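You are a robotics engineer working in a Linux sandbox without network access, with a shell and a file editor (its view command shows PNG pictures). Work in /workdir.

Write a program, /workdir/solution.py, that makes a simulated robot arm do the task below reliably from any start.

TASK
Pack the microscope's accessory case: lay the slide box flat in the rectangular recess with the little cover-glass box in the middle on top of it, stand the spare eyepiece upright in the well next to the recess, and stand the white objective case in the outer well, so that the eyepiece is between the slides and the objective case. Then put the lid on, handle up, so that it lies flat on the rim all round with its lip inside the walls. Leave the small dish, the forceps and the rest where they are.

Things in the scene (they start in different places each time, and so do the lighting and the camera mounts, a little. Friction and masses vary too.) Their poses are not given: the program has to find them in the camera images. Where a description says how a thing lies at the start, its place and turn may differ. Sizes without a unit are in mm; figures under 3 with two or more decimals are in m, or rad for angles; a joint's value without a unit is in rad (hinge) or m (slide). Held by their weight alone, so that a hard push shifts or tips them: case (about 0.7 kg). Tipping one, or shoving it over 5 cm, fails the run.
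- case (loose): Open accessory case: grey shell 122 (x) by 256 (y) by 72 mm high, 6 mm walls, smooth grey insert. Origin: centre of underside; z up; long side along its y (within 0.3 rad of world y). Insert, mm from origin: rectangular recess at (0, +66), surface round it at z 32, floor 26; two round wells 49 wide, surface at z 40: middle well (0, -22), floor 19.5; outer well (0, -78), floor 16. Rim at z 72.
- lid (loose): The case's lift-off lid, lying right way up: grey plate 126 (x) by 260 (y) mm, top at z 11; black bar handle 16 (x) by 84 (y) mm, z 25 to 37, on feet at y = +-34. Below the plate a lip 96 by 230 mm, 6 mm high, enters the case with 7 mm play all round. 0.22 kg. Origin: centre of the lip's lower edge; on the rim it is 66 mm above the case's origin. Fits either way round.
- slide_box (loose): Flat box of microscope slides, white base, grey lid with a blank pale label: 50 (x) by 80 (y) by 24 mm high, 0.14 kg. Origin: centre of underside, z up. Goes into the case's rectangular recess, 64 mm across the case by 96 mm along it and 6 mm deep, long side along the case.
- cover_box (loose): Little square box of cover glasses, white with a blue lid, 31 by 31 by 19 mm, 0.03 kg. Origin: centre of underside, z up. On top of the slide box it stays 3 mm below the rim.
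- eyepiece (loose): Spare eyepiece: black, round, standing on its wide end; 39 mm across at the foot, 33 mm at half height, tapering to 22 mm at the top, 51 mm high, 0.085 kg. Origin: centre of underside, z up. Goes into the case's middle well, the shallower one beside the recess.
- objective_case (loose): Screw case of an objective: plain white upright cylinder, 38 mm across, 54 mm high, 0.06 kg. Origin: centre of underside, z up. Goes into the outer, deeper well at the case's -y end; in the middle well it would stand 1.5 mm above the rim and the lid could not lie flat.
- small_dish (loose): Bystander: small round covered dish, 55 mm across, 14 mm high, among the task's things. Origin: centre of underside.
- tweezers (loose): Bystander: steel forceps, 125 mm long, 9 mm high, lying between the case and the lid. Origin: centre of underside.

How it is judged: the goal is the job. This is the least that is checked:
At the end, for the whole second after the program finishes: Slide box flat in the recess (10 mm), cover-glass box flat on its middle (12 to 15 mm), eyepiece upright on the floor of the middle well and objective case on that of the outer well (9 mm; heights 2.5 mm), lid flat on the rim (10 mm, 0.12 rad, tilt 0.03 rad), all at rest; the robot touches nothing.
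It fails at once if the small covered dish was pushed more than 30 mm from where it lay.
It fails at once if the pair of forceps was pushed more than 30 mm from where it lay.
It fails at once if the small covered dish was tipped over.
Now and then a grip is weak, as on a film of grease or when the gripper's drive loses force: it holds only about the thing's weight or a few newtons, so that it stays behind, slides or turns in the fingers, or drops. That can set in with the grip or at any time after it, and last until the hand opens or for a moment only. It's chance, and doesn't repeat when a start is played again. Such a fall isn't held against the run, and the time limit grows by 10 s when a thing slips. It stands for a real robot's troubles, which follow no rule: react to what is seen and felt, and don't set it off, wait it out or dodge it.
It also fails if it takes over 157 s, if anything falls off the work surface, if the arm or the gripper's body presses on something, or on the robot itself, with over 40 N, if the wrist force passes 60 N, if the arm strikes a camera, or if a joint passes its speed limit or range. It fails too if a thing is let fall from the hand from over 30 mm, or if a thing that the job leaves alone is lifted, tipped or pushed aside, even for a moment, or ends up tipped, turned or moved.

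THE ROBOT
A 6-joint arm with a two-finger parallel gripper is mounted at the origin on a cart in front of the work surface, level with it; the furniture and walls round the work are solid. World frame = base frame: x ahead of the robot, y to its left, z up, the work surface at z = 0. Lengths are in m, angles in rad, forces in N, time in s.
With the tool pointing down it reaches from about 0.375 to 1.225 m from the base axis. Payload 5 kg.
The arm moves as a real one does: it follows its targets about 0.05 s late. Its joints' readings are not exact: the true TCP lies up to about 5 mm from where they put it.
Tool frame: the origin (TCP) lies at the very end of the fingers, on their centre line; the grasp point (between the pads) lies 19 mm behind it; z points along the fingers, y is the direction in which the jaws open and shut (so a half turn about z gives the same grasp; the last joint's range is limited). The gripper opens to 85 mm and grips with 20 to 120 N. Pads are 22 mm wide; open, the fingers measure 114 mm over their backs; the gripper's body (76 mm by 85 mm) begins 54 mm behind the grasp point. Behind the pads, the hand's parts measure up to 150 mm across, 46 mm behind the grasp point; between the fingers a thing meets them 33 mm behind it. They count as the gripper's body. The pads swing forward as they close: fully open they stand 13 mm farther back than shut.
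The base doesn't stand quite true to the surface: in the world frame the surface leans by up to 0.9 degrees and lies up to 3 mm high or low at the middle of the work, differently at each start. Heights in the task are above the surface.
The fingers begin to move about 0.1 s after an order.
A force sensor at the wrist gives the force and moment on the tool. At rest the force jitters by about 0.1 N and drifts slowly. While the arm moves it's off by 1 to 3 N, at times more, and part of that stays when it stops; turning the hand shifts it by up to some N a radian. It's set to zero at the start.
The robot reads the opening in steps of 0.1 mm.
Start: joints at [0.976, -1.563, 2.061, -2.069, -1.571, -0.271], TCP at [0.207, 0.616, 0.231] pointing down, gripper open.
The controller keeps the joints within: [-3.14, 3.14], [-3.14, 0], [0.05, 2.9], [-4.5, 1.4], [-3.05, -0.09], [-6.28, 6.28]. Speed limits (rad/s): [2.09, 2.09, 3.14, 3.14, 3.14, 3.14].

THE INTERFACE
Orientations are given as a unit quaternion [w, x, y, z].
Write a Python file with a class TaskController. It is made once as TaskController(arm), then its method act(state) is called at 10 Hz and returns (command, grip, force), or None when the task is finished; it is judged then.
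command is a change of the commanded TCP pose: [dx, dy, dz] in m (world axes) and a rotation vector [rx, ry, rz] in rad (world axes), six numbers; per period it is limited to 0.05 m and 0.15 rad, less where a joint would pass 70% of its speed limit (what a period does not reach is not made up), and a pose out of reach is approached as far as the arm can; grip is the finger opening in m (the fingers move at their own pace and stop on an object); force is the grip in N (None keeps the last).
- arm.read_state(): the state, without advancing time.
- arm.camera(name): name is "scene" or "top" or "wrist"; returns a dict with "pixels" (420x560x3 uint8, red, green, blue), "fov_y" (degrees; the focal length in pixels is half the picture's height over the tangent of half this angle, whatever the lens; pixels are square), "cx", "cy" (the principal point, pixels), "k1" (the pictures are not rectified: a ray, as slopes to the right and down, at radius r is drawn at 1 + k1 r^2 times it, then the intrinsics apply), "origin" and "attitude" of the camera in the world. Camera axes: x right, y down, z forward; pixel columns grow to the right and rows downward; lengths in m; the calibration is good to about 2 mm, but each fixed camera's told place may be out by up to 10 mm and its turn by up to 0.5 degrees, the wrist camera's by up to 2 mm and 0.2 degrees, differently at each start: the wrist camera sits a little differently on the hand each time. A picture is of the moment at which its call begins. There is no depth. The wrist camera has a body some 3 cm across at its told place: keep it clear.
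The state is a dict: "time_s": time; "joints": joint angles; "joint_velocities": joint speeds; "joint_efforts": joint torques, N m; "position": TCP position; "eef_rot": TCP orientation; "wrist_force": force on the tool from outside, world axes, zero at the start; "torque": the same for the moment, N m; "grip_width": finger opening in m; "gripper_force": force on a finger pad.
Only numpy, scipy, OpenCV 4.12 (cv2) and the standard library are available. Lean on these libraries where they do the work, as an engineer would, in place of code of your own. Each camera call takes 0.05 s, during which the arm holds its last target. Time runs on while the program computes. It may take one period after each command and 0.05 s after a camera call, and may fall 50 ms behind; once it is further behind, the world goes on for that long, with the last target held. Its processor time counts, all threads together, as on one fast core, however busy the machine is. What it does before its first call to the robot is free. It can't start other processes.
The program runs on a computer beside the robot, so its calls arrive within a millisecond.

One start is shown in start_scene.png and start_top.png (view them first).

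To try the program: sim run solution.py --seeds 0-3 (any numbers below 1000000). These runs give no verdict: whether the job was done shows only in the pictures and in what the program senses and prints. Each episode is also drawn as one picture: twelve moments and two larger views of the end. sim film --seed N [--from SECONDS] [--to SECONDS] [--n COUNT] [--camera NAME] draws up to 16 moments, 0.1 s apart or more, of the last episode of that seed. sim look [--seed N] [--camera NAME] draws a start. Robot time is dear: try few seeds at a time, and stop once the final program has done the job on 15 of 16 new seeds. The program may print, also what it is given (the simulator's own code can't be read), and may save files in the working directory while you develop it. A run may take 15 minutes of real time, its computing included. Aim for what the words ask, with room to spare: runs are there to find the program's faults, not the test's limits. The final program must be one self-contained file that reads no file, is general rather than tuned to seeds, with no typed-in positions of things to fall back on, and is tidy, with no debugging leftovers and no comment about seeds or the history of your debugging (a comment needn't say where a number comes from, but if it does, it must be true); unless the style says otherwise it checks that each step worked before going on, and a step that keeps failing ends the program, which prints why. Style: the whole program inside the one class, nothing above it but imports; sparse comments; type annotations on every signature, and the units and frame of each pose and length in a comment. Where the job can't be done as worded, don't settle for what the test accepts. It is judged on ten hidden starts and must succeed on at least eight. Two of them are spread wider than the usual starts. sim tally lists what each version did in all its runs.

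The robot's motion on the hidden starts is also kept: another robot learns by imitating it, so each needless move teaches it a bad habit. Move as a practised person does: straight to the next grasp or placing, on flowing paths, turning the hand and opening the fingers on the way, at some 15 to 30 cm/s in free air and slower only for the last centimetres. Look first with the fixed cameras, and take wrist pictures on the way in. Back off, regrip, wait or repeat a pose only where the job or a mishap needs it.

```bash
cd /workdir; ls -la; sim --help; nproc; python3 -V
```

View /workdir/start_scene.png

View /workdir/start_top.png

```text
total 580
drwxr-xr-x  3 agent agent   4096 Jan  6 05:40 .
drwxr-xr-x 23 root  root    4096 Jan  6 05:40 ..
drwxr-xr-x  2 agent agent   4096 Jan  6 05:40 pics
-rw-r--r--  1 agent agent 307821 Jan  1  1970 start_scene.png
-rw-r--r--  1 agent agent 267836 Jan  1  1970 start_top.png
usage: sim [-h] {run,look,film,tally} ...

positional arguments:
  {run,look,film,tally}

options:
  -h, --help            show this help message and exit
4
Python 3.13.15
```

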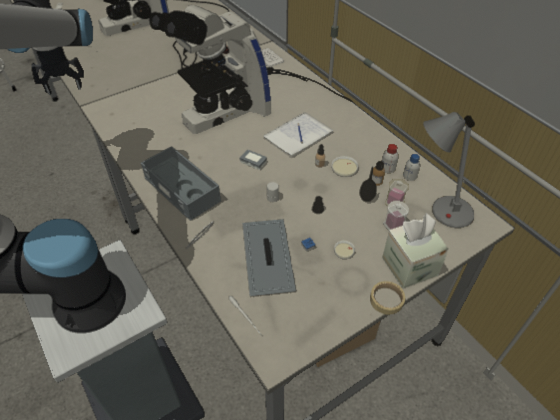

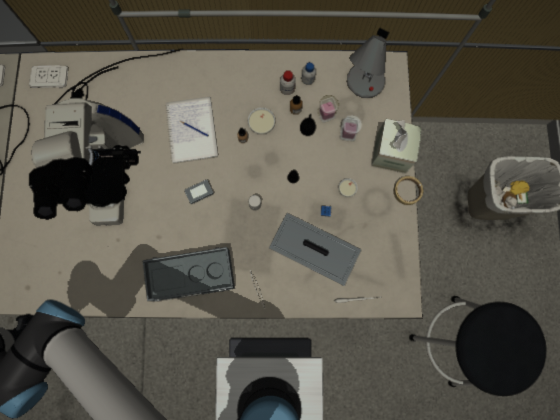

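```bash
cd /workdir; for c in run look film tally; do sim $c --help; done; ls pics; sim tally; python3 -c "import cv2,scipy,numpy;print(cv2.__version__,scipy.__version__,numpy.__version__)"; pip list 2>/dev/null
```

```text
usage: sim run [-h] [--seeds SEEDS] [--film] program

positional arguments:
  program

options:
  -h, --help     show this help message and exit
  --seeds SEEDS
  --film
usage: sim look [-h] [--seed SEED] [--camera CAMERA]

options:
  -h, --help       show this help message and exit
  --seed SEED
  --camera CAMERA
usage: sim film [-h] [--seed SEED] [--from START] [--to STOP] [--n N]
                [--camera CAMERA]

options:
  -h, --help       show this help message and exit
  --seed SEED
  --from START
  --to STOP
  --n N
  --camera CAMERA
usage: sim tally [-h] [program]

positional arguments:
  program

options:
  -h, --help  show this help message and exit
no runs yet
4.12.0 1.16.1 2.3.5
```

```bash
cd /workdir; mkdir -p data; cat > cap.py <<'E'
import numpy as np, pickle, os, time
class TaskController:
    def __init__(s, arm):
        s.arm=arm
    def act(s, st):
        d={'state':st}
        for c in ['top','scene','wrist']:
            d[c]=s.arm.camera(c)
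        d['top2']=s.arm.camera('top')
        n=len([f for f in os.listdir('/workdir/data') if f.startswith('s')])
        pickle.dump(d,open(f'/workdir/data/s{n}.pkl','wb'))
        print(n,st)
        for c in ['top','scene','wrist']:
            print(c,{k:v for k,v in d[c].items() if k!='pixels'})
        return None
E
time sim run cap.py --seeds 0-1; ls data pics
```

```text
seed 0: ran (1.5 s)
  peaks (forces smoothed over 0.04 s; joint_speed as a share of its limit): {'wrist_N': 0.03, 'joint_speed': 0.0}
  printed:
    1 {'time_s': 0.0, 'joints': array([ 0.9759968 , -1.56330152,  2.06120607, -2.06879886, -1.57079901,
           -0.2710083 ]), 'joint_velocities': array([ 0.00026938, -0.00039385, -0.00177404, -0.00024947, -0.00185189,
           -0.00019473]), 'joint_efforts': array([ 8.61559141e-03, -4.20957648e+01, -4.13056598e+01, -4.10265916e+00,
           -3.35390932e-03,  2.15452725e-03]), 'position': array([0.20682302, 0.61623471, 0.23134319]), 'eef_rot': array([-1.56552127e-05,  8.11838362e-01,  5.83882241e-01,  4.64382937e-05]), 'wrist_force': array([0., 0., 0.]), 'torque': array([-4.33364284e-05, -6.09757392e-04,  3.68848588e-04]), 'gripper_force': 0.0, 'grip_width': 0.08544}
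    top {'fov_y': 47.393380045328946, 'cx': 273.3124499686634, 'cy': 216.67656365338658, 'k1': -0.08324072941068897, 'origin': array([ 0.31153224, -0.01233245,  1.479371  ]), 'attitude': array([ 0.06846384, -0.70369111,  0.70430059, -0.06397032])}
    scene {'fov_y': 46.20618800863696, 'cx': 278.76178673774444, 'cy': 210.22851116166336, 'k1': -0.036465582810017584, 'origin': array([ 0.0184746 , -0.90511637,  1.11897085]), 'attitude': array([-0.35963893,  0.88761603, -0.27241314,  0.09267531])}
    wrist {'fov_y': 59.71930382041748, 'cx': 278.41741081140106, 'cy': 206.0098131230628, 'k1': -0.04812531251394427, 'origin': array([0.2480449 , 0.68567915, 0.37291711]), 'attitude': array([ 0.15329957,  0.97490545, -0.15949921, -0.02487193])}
seed 1: ran (1.5 s)
  peaks (forces smoothed over 0.04 s; joint_speed as a share of its limit): {'wrist_N': 0.04, 'joint_speed': 0.0}
  printed:
    0 {'time_s': 0.0, 'joints': array([ 0.97600056, -1.56329799,  2.06120065, -2.06880282, -1.57079795,
           -0.27099806]), 'joint_velocities': array([-2.30810212e-05,  2.84033072e-04, -1.49247876e-03,  5.25765804e-04,
            1.80200021e-03,  8.45868321e-04]), 'joint_efforts': array([-6.75565256e-01, -4.10258316e+01, -4.16241964e+01, -4.13129527e+00,
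           -7.13639117e-03,  5.44918804e-03]), 'position': array([0.2068229 , 0.61623928, 0.23134483]), 'eef_rot': array([-1.71612571e-05,  8.11840253e-01,  5.83879612e-01,  4.90058908e-05]), 'wrist_force': array([0., 0., 0.]), 'torque': array([0.00706744, 0.00471135, 0.00266309]), 'gripper_force': 0.0, 'grip_width': 0.08544}
    top {'fov_y': 47.393380045328946, 'cx': 273.3124499686634, 'cy': 216.67656365338658, 'k1': -0.08324072941068897, 'origin': array([ 0.32423904, -0.00795494,  1.47193175]), 'attitude': array([ 0.05345673, -0.69834644,  0.71162656, -0.05515668])}
    scene {'fov_y': 46.20618800863696, 'cx': 278.76178673774444, 'cy': 210.22851116166336, 'k1': -0.036465582810017584, 'origin': array([ 0.0500703 , -0.87526625,  1.1295033 ]), 'attitude': array([-0.35424724,  0.89133135, -0.26530319,  0.09824221])}
    wrist {'fov_y': 59.71930382041748, 'cx': 278.41741081140106, 'cy': 206.0098131230628, 'k1': -0.04812531251394427, 'origin': array([0.24804299, 0.68567997, 0.37291688]), 'attitude': array([ 0.15329971,  0.97490544, -0.15949916, -0.02487188])}
2 run
data:
s0.pkl
s1.pkl

pics:

real	0m5.048s
user	0m0.019s
sys	0m0.008s
```

```bash
cd /workdir; rm data/*; cat > cap.py <<'E'
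import numpy as np, pickle, os, time
class TaskController:
    def __init__(s, arm):
        s.arm=arm
    def act(s, st):
        d={'state':st}
        for c in ['top','scene','wrist']:
            d[c]=s.arm.camera(c)
        d['top2']=s.arm.camera('top')
        n='%06d'%(abs(d['top']['origin'][0])*1e6%1e6)
        pickle.dump(d,open(f'/workdir/data/u{n}.pkl','wb'))
        print('ID',n)
        return None
E
sim run cap.py --seeds 0-11 > log; grep -E "^seed|ID" log | paste - - | awk '{print "mv data/u"$NF".pkl data/s"($2+0)".pkl"}' | sh; ls data pics . 
cat > v.py <<'E'
import pickle,cv2,numpy as np
for cam in ['top','scene']:
  for k in range(2):
    ims=[]
    for i in range(6*k,6*k+6):
        d=pickle.load(open(f'data/s{i}.pkl','rb'))
        im=d[cam]['pixels'][:,:,::-1]
        im=im[90:340,90:450] if cam=='top' else im[90:340,90:450]
        ims.append(cv2.resize(im,None,fx=1.8,fy=1.8,interpolation=cv2.INTER_CUBIC))
    cv2.imwrite(f'm_{cam}{k}.png',np.vstack([np.hstack(ims[:3]),np.hstack(ims[3:])]))
d=pickle.load(open(f'data/s0.pkl','rb'));cv2.imwrite('w.png',d['wrist']['pixels'][:,:,::-1])
print(np.std(d['top']['pixels'].astype(float)-d['top2']['pixels']))
E
python3 v.py
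```

View /workdir/m_top0.png

View /workdir/m_top1.png

View /workdir/m_scene0.png

View /workdir/w.png

```text
.:
cap.py
data
log
pics
start_scene.png
start_top.png

data:
s0.pkl
s1.pkl
s10.pkl
s11.pkl
s2.pkl
s3.pkl
s4.pkl
s5.pkl
s6.pkl
s7.pkl
s8.pkl
s9.pkl

pics:
0.6439972143818009
```

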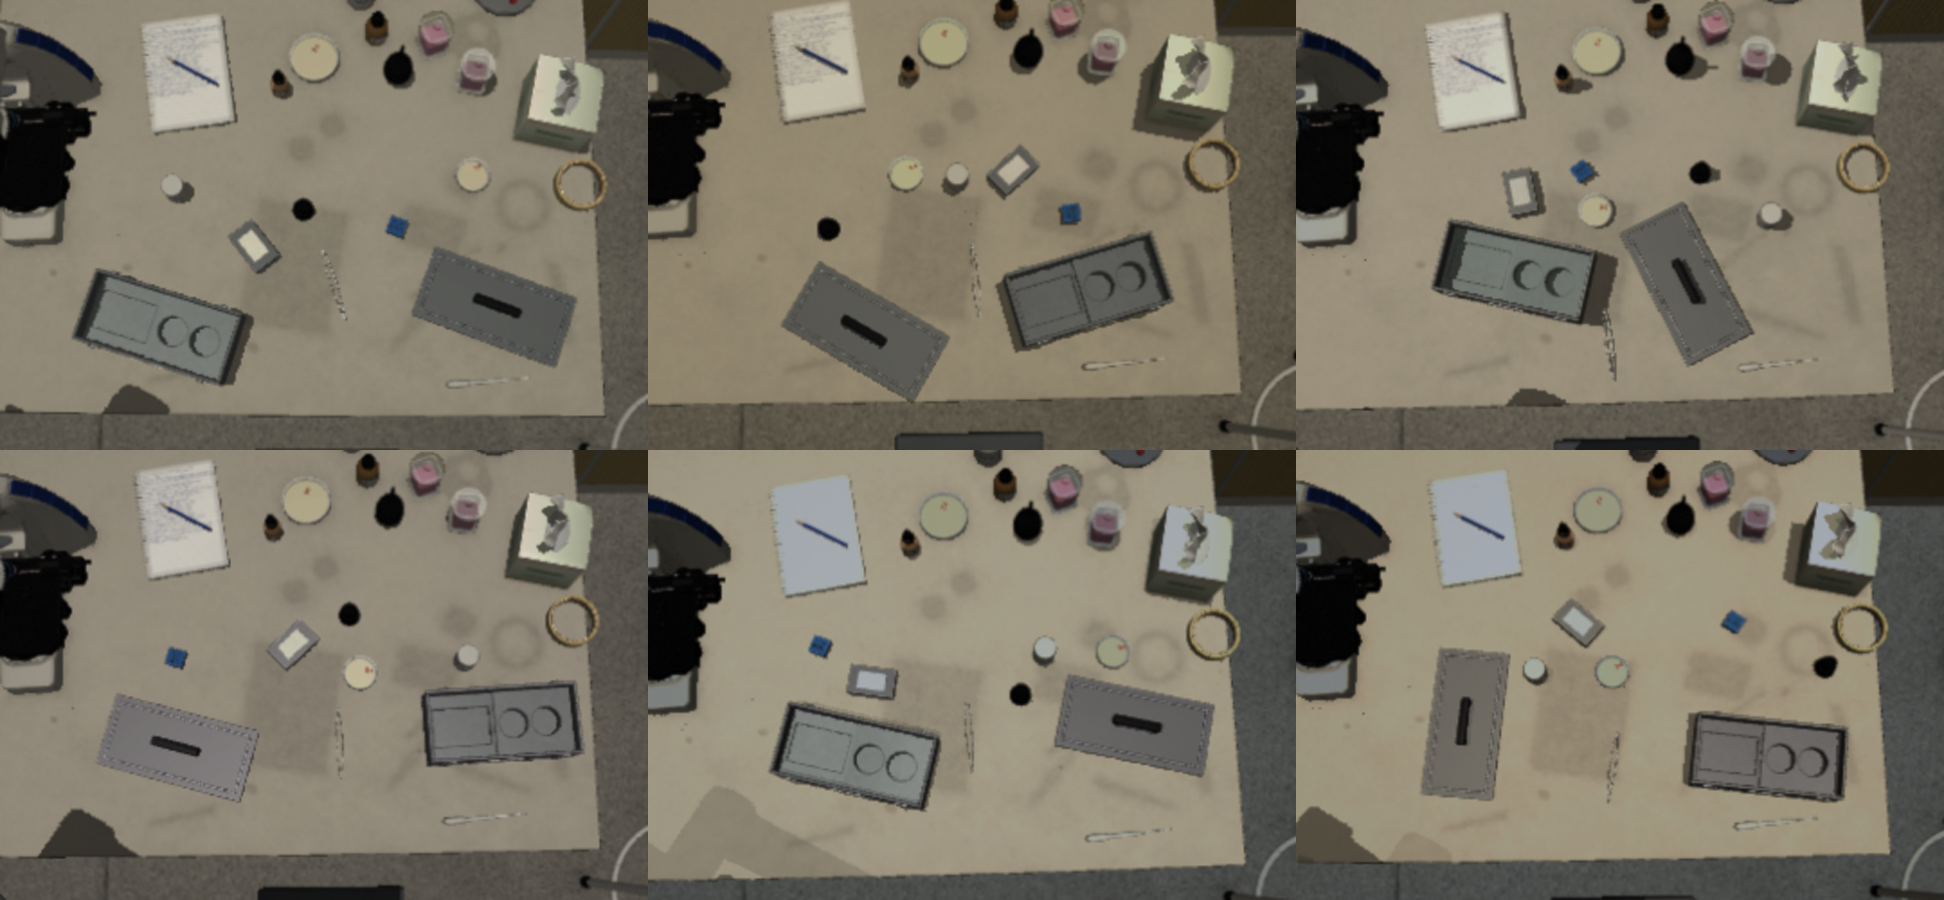

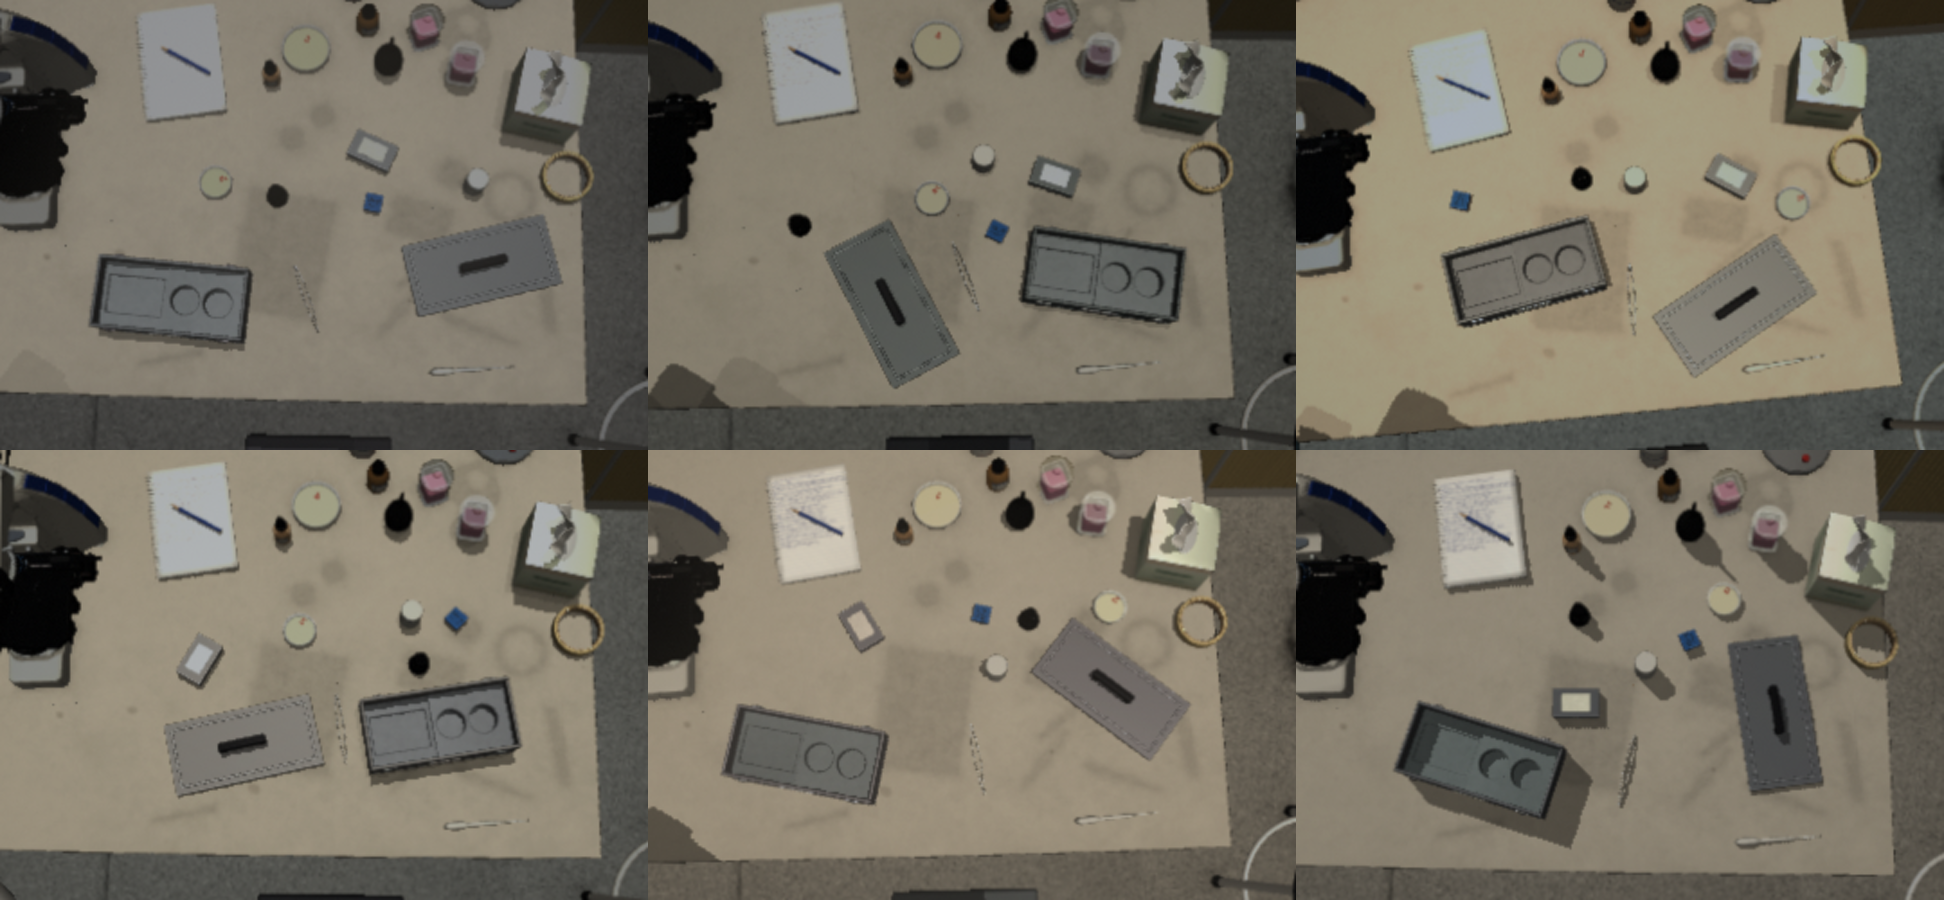

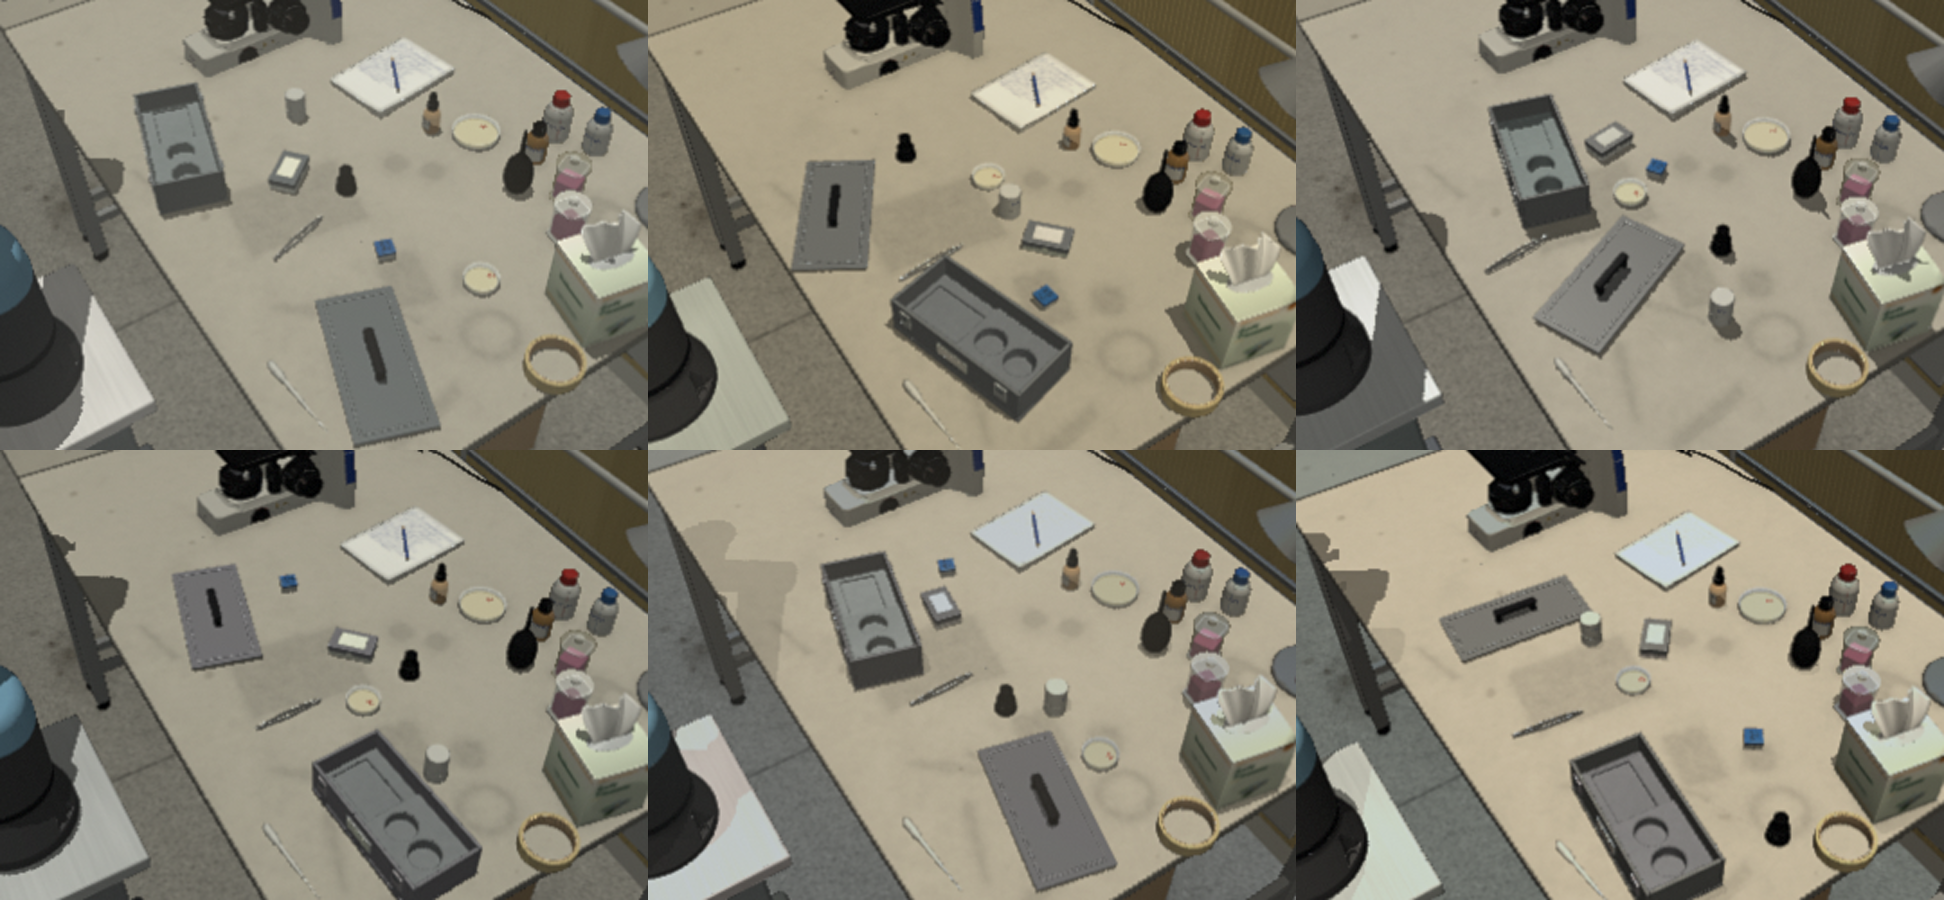

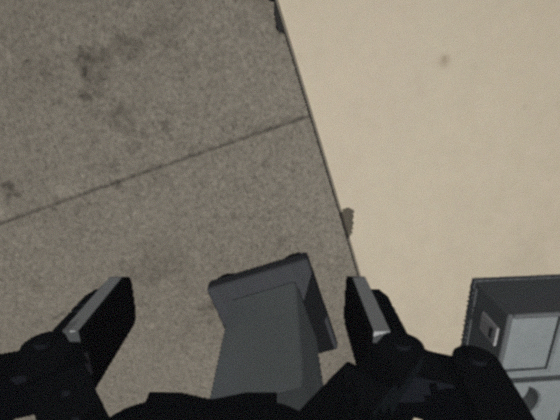

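```bash
cd /workdir; cat > u.py <<'E'
import pickle,cv2,numpy as np
from scipy.spatial.transform import Rotation as Ro
np.set_printoptions(precision=4,suppress=True,linewidth=150)
def R(q): return Ro.from_quat(q,scalar_first=True).as_matrix()
def proj(c,P):
    p=(P-c['origin'])@R(c['attitude']); s=p[...,:2]/p[...,2:]
    f=210/np.tan(np.radians(c['fov_y'])/2)
    return s*(1+c['k1']*(s**2).sum(-1,keepdims=True))*f+[c['cx'],c['cy']]
def ortho(c,z=0,x=(0.25,1.0),y=(-0.55,0.65),res=0.001):
    X,Y=np.meshgrid(np.arange(x[1],x[0],-res),np.arange(y[1],y[0],-res),indexing='ij')
    uv=proj(c,np.dstack([X,Y,X*0+z])).astype(np.float32)
    return cv2.remap(c['pixels'],uv[...,0],uv[...,1],cv2.INTER_CUBIC)
def load(i): return pickle.load(open(f'data/s{i}.pkl','rb'))
E
python3 - <<'E'
from u import *
for i in range(5):
    d=load(i);s=d['state'];w=d['wrist']
    Rt=R(s['eef_rot']);print(Rt.T@(w['origin']-s['position']), (Rt.T@R(w['attitude'])).ravel())
print(Rt)
ims=[]
for i in (0,3):
  row=[]
  for c in ('top','scene'):
    im=ortho(load(i)[c])[:,:,::-1].copy()
    for x in np.arange(.3,1,.1): cv2.line(im,(0,int((1-x)*1000)),(20,int((1-x)*1000)),(0,0,255));cv2.putText(im,'%.1f'%x,(20,int((1-x)*1000)),0,.5,(0,0,255))
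    for y in np.arange(-.5,.6,.1): cv2.line(im,(int((.65-y)*1000),0),(int((.65-y)*1000),20),(0,0,255));cv2.putText(im,'%.1f'%y,(int((.65-y)*1000),30),0,.5,(0,0,255))
    row.append(im)
  ims.append(np.hstack(row))
cv2.imwrite('o.png',cv2.resize(np.vstack(ims),None,fx=.8,fy=.8))
E
```

View /workdir/o.png

```text
[ 0.079   0.017  -0.1416] [-0.0005 -0.9517 -0.3069  1.     -0.0006  0.0002 -0.0004 -0.3069  0.9517]
[ 0.079   0.017  -0.1416] [-0.0005 -0.9517 -0.3069  1.     -0.0006  0.0002 -0.0004 -0.3069  0.9517]
[ 0.079   0.017  -0.1416] [-0.0005 -0.9517 -0.3069  1.     -0.0006  0.0002 -0.0004 -0.3069  0.9517]
[ 0.079   0.017  -0.1416] [-0.0005 -0.9517 -0.3069  1.     -0.0006  0.0002 -0.0004 -0.3069  0.9517]
[ 0.079   0.017  -0.1416] [-0.0005 -0.9517 -0.3069  1.     -0.0006  0.0002 -0.0004 -0.3069  0.9517]
[[ 0.3182  0.948   0.0001]
 [ 0.948  -0.3182  0.0001]
 [ 0.0001  0.     -1.    ]]
```

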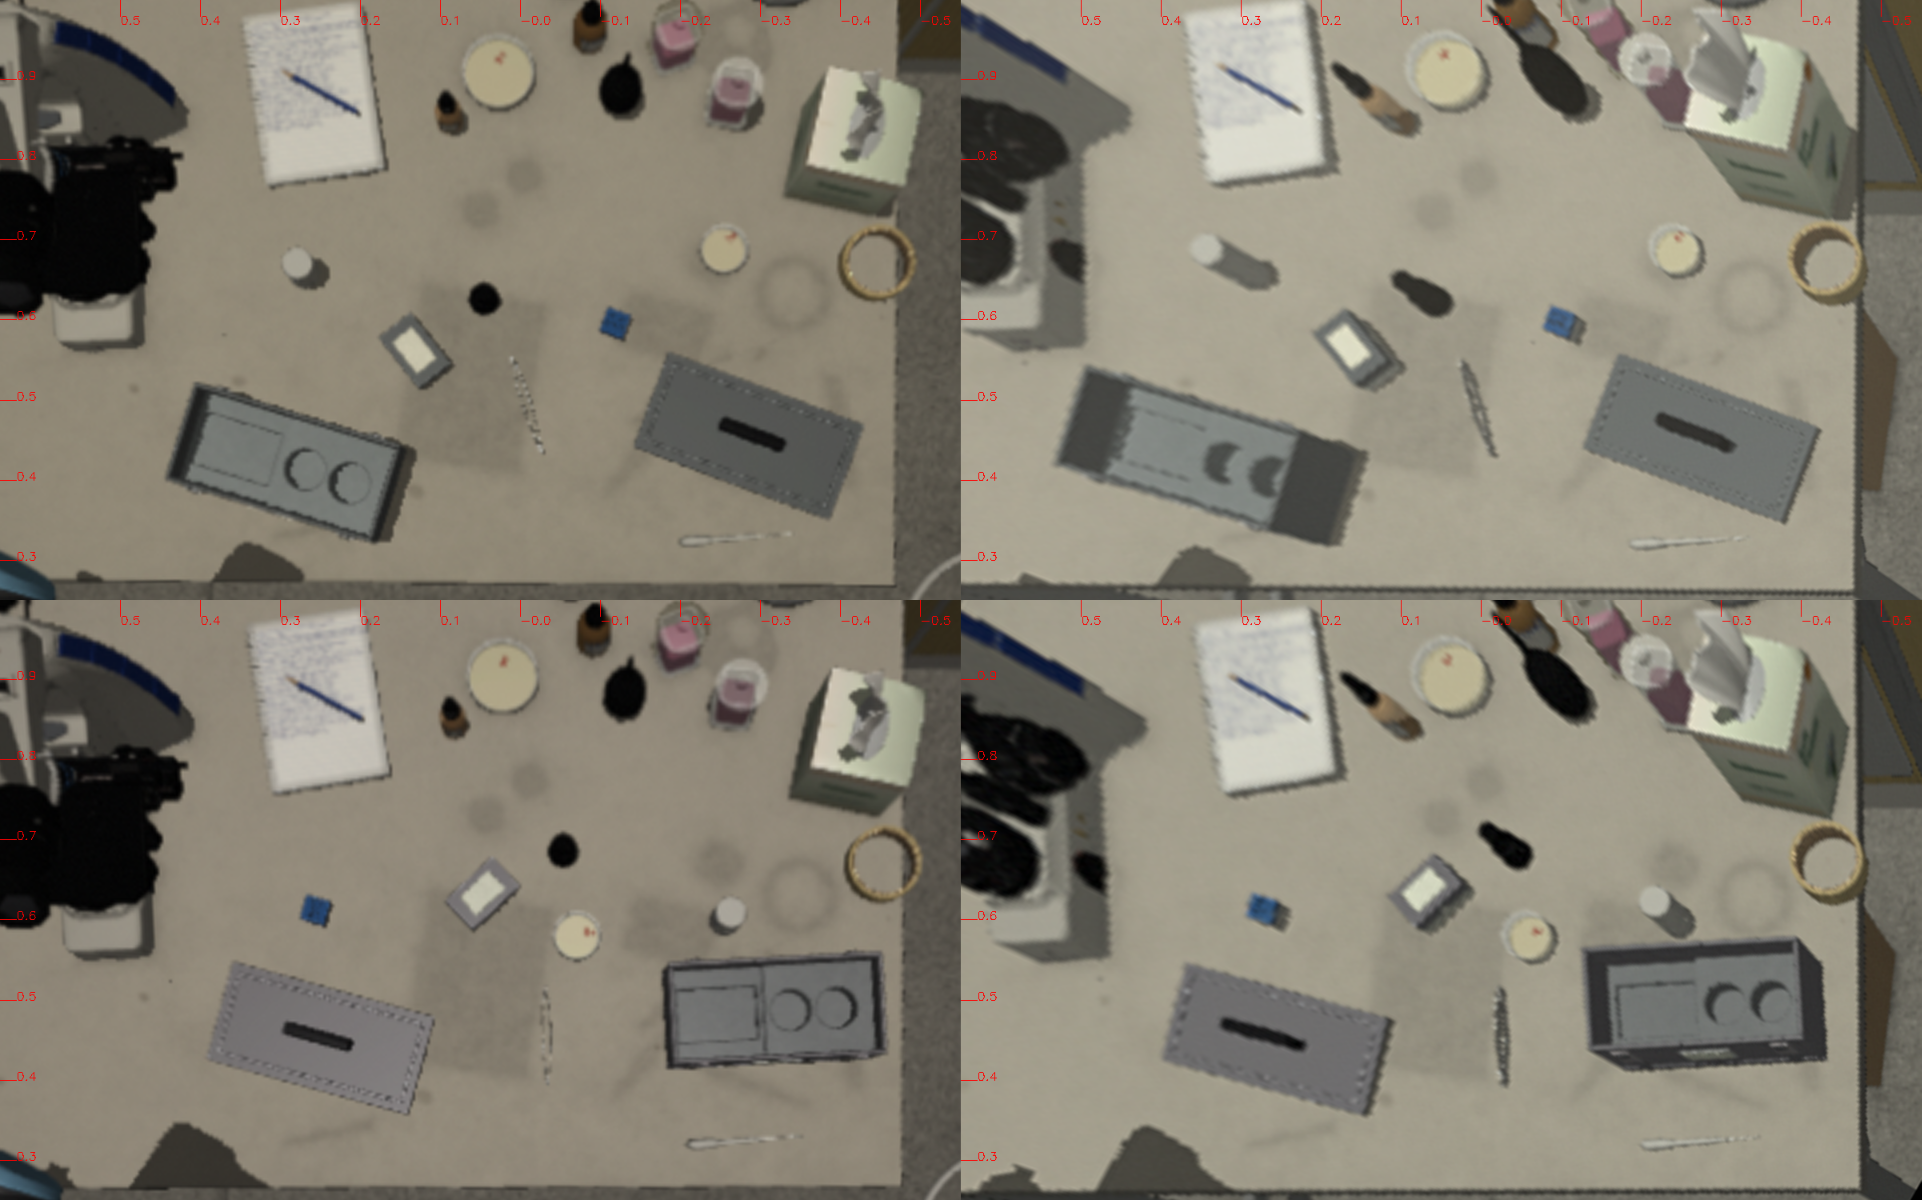

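```bash
cd /workdir; python3 - <<'E'
from u import *
rows=[]
for i in (0,2,4,6,8,9,10,11):
    im=ortho(load(i)['top'],0.02,(0.27,0.85),(-0.52,0.48),0.0025).astype(np.float32)
    t=np.median(im.reshape(-1,3),0)
    l=np.log((im+8)/(t+8))
    L=l.mean(2);C=l[...,2]-l[...,0]
    print(i,t)
    g=lambda a:np.repeat(np.clip(a,0,255)[...,None],3,2)
    rows.append(np.hstack([g(128+L*150),g(80+C*600)]))
cv2.imwrite('o.png',np.hstack([np.vstack(rows[:4]),np.vstack(rows[4:])]).astype(np.uint8))
d=load(3)
cv2.imwrite('w.png',np.hstack([cv2.resize(d['top']['pixels'][60:260,0:200,::-1],None,fx=4,fy=4,interpolation=cv2.INTER_CUBIC),cv2.resize(d['scene']['pixels'][0:200,120:320,::-1],None,fx=4,fy=4,interpolation=cv2.INTER_CUBIC)]))
E
```

View /workdir/o.png

View /workdir/w.png

```text
0 [142. 135. 117.]
2 [149. 139. 119.]
4 [159. 150. 130.]
6 [135. 128. 115.]
8 [162. 150. 123.]
9 [152. 143. 124.]
10 [153. 142. 122.]
11 [136. 128. 112.]
```

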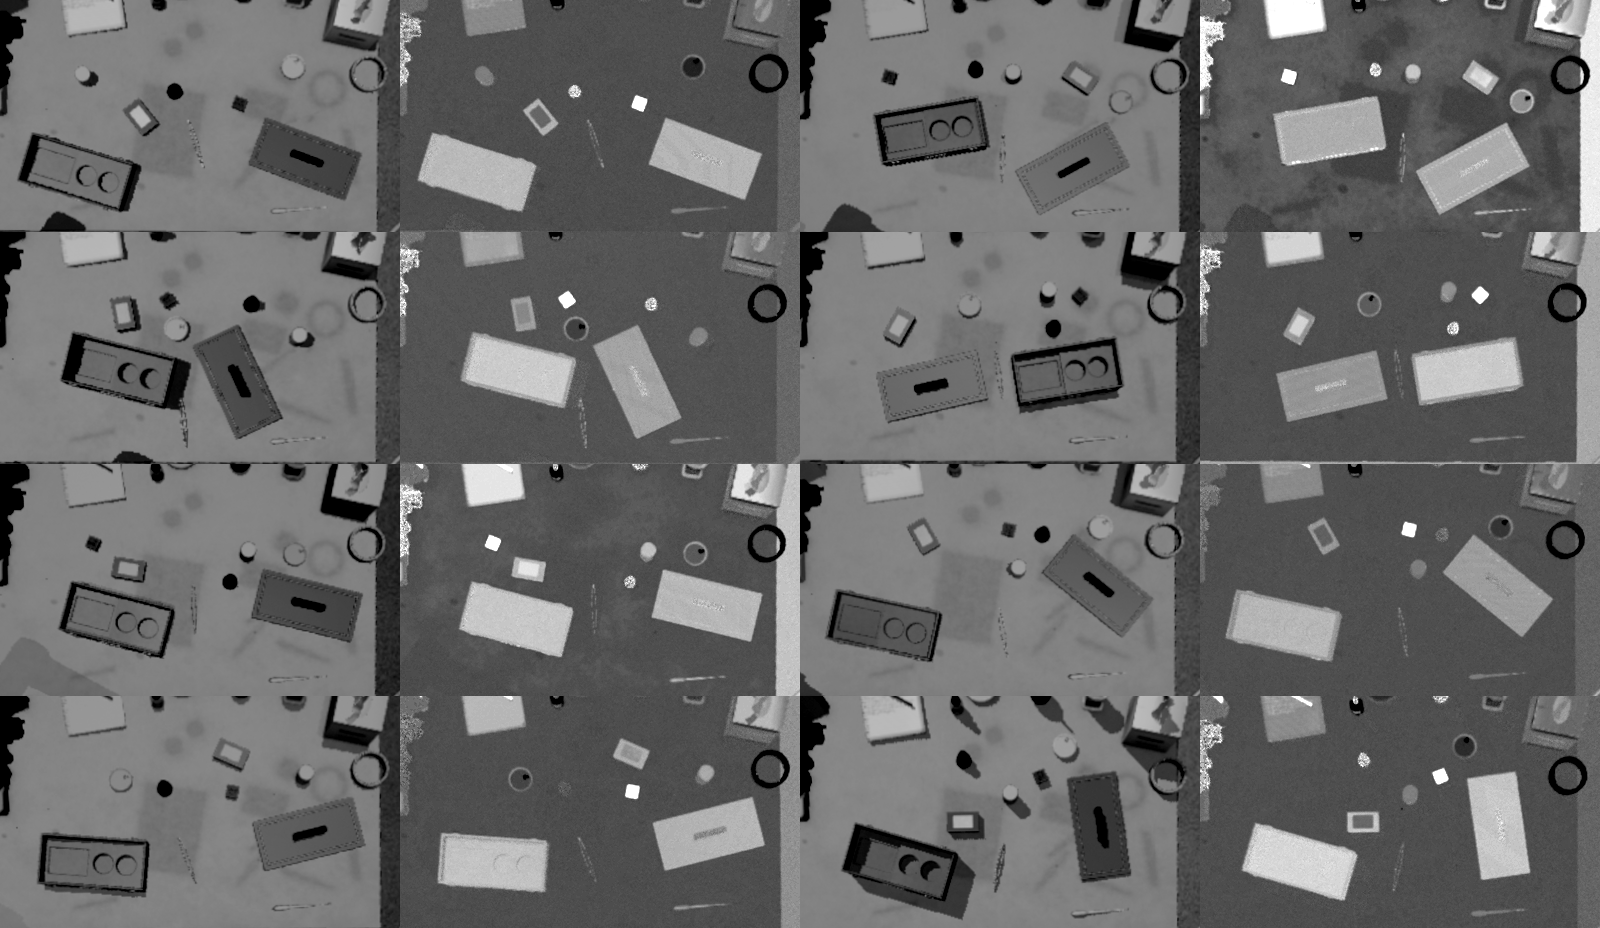

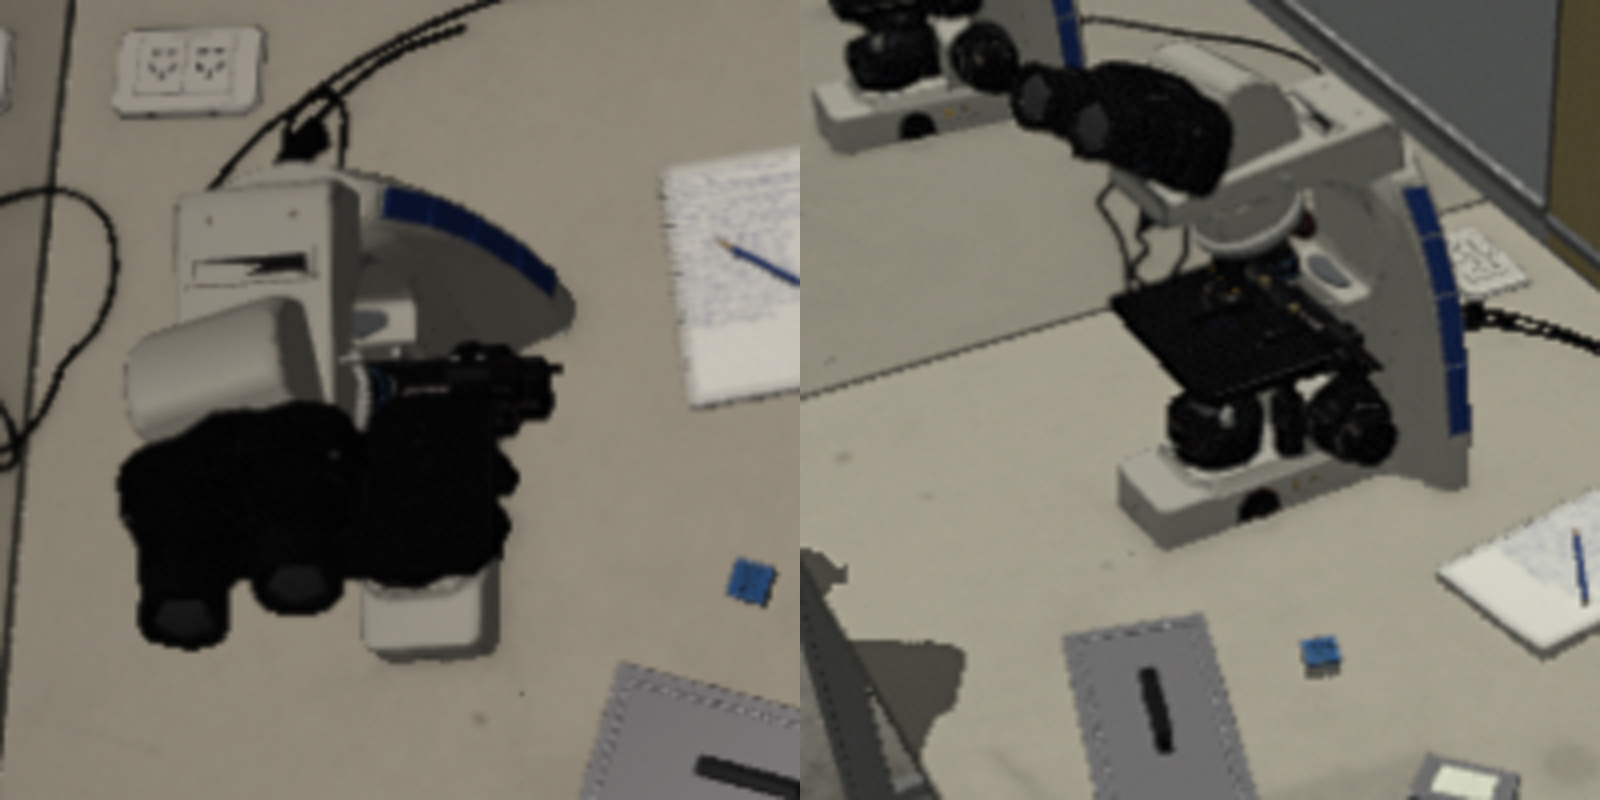

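```bash
cd /workdir; cat > coarse.py <<'E'
import cv2,numpy as np
from scipy.spatial.transform import Rotation as Ro
def R(q): return Ro.from_quat(q,scalar_first=True).as_matrix()
def proj(c,P):
    p=(P-c['origin'])@R(c['attitude']); s=p[...,:2]/p[...,2:]
    f=210/np.tan(np.radians(c['fov_y'])/2)
    return s*(1+c['k1']*(s**2).sum(-1,keepdims=True))*f+[c['cx'],c['cy']]
RES=0.003
X,Y=np.meshgrid(np.arange(.24,.86,RES),np.arange(-.54,.52,RES),indexing='ij')
def feats(c,z):
    uv=proj(c,np.dstack([X,Y,X*0+z])).astype(np.float32)
    im=cv2.remap(c['pixels'],uv[...,0],uv[...,1],cv2.INTER_LINEAR).astype(np.float32)
    l=np.log(im+8); l-=np.median(l[::3,::3].reshape(-1,3),0)
    L=l.mean(2);C=l[...,2]-l[...,0]
    r=lambda a,lo,hi:np.clip((a-lo)/(hi-lo),0,1)
    dark=r(-L,.7,1.1)*(1-r(C,.4,.6)*r(l[...,2],-1,-.6)); grey=np.maximum(r(C,.02,.07),dark)
    return dict(grey=grey,dark=dark,blue=r(C,.35,.6)*r(l[...,2],-1,-.6),light=np.clip(L,-1.5,.5),white=r(C,.02,.06)*r(L,-.2,0))
def region(shape,yaw,n):
    g=np.arange(-n,n+1)*RES*1000;x,y=np.meshgrid(g,g,indexing='ij')
    u,v=x*np.cos(yaw)+y*np.sin(yaw),y*np.cos(yaw)-x*np.sin(yaw)
    d=np.hypot(u,v)-shape[0]/2 if len(shape)==1 else np.maximum(abs(u)-shape[0]/2,abs(v)-shape[1]/2)
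    return np.clip(.5-d/(RES*1000),0,1)
T={'lid':(.02,np.arange(0,np.pi,np.pi/24),[('grey',(126,260),(146,280),1),('light',(14,80),(40,110),-1)]),
'case':(.05,np.arange(-.45,.46,.1),[('grey',(126,260),(146,280),1)]),
'slide':(.024,np.arange(0,np.pi,np.pi/12),[('grey',(52,82),(68,98),1),('light',(28,48),(48,78),1)]),
'cover':(.019,[0],[('blue',(32,),(56,),1)]),
'eye':(.025,[0],[('dark',(36,),(66,),1)]),
'obj':(.054,[0],[('white',(36,),(52,),1)])}
def detect(c,dbg=False):
    out={};free=(X>.33)&(X<.79)&(abs(Y)<.42)
    for k,(z,yaws,terms) in T.items():
        F=feats(c,z);best=[]
        for yaw in yaws:
            S=0
            for f,a,b,w in terms:
                n=int(np.linalg.norm(b)/2/RES/1000)+1
                i,o=region(a,yaw,n),region(b,yaw,n);o=o-i
                S=S+w*cv2.filter2D(F[f],-1,(i/i.sum()-o/o.sum()).astype(np.float32))
            best.append(S*free)
        best=np.array(best);a,i,j=np.unravel_index(best.argmax(),best.shape)
        far=np.hypot(X-X[i,j],Y-Y[i,j])>.04
        out[k]=np.array([X[i,j],Y[i,j],0,yaws[a]])
        if dbg: print(' %s %.2f/%.2f'%(k,best.max(),(best*far).max()),end='')
        x,y,yaw=X-X[i,j],Y-Y[i,j],yaws[a];s=terms[0][1]*2
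        free=free&~((abs(x*np.cos(yaw)+y*np.sin(yaw))<s[0]/2000+.01)&(abs(y*np.cos(yaw)-x*np.sin(yaw))<s[1]/2000+.01))
    return out
E
python3 - <<'E'
from u import *
import coarse,time
cv2.setNumThreads(1)
ims=[]
for i in range(12):
    c=load(i)['top'];t=time.time();o=coarse.detect(c,True);print('  t',round(time.time()-t,2))
    im=c['pixels'][:,:,::-1].copy()
    for k,p in o.items():
        z=coarse.T[k][0];u=proj(c,np.array([[p[0],p[1],z],[p[0]-.04*np.sin(p[3]),p[1]+.04*np.cos(p[3]),z]])).astype(int)
        cv2.line(im,u[0],u[1],(0,0,255));cv2.putText(im,k,u[0],0,.4,(0,255,0))
    ims.append(im[130:330,90:450])
cv2.imwrite('o.png',np.vstack([np.hstack(ims[i:i+4]) for i in (0,4,8)]))
E
```

View /workdir/o.png

```text
 lid 1.75/1.03 case 0.71/0.63 slide 1.17/0.66 cover 0.86/0.00 eye 0.92/0.25 obj 0.83/0.41  t 0.31
 lid 1.86/1.09 case 0.83/0.61 slide 1.36/0.63 cover 0.86/0.00 eye 0.92/0.16 obj 0.88/0.47  t 0.32
 lid 1.66/0.90 case 0.75/0.62 slide 1.27/0.68 cover 0.87/0.00 eye 0.92/0.26 obj 0.86/0.41  t 0.3
 lid 1.86/1.14 case 0.76/0.58 slide 1.24/0.59 cover 0.88/0.00 eye 0.90/0.14 obj 0.87/0.41  t 0.31
 lid 1.81/1.00 case 0.87/0.63 slide 1.28/0.79 cover 0.88/0.00 eye 0.90/0.45 obj 0.84/0.47  t 0.31
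 lid 1.78/0.99 case 0.87/0.60 slide 1.25/0.75 cover 0.87/0.00 eye 0.89/0.55 obj 0.86/0.48  t 0.31
 lid 1.62/0.92 case 0.75/0.58 slide 1.11/0.63 cover 0.85/0.00 eye 0.88/0.19 obj 0.86/0.47  t 0.33
 lid 1.75/1.02 case 0.77/0.53 slide 1.32/0.66 cover 0.88/0.00 eye 0.89/0.45 obj 0.88/0.50  t 0.32
 lid 1.93/1.11 case 0.69/0.45 slide 1.17/0.65 cover 0.87/0.02 eye 0.91/0.41 obj 0.83/0.48  t 0.32
 lid 1.89/1.06 case 0.83/0.55 slide 1.21/0.67 cover 0.88/0.00 eye 0.90/0.38 obj 0.88/0.41  t 0.3
 lid 1.70/0.95 case 0.77/0.61 slide 1.05/0.56 cover 0.86/0.00 eye 0.87/0.06 obj 0.86/0.47  t 0.32
 lid 1.57/0.91 case 0.80/0.61 slide 1.32/0.74 cover 0.87/0.00 eye 0.88/0.21 obj 0.85/0.47  t 0.32
```

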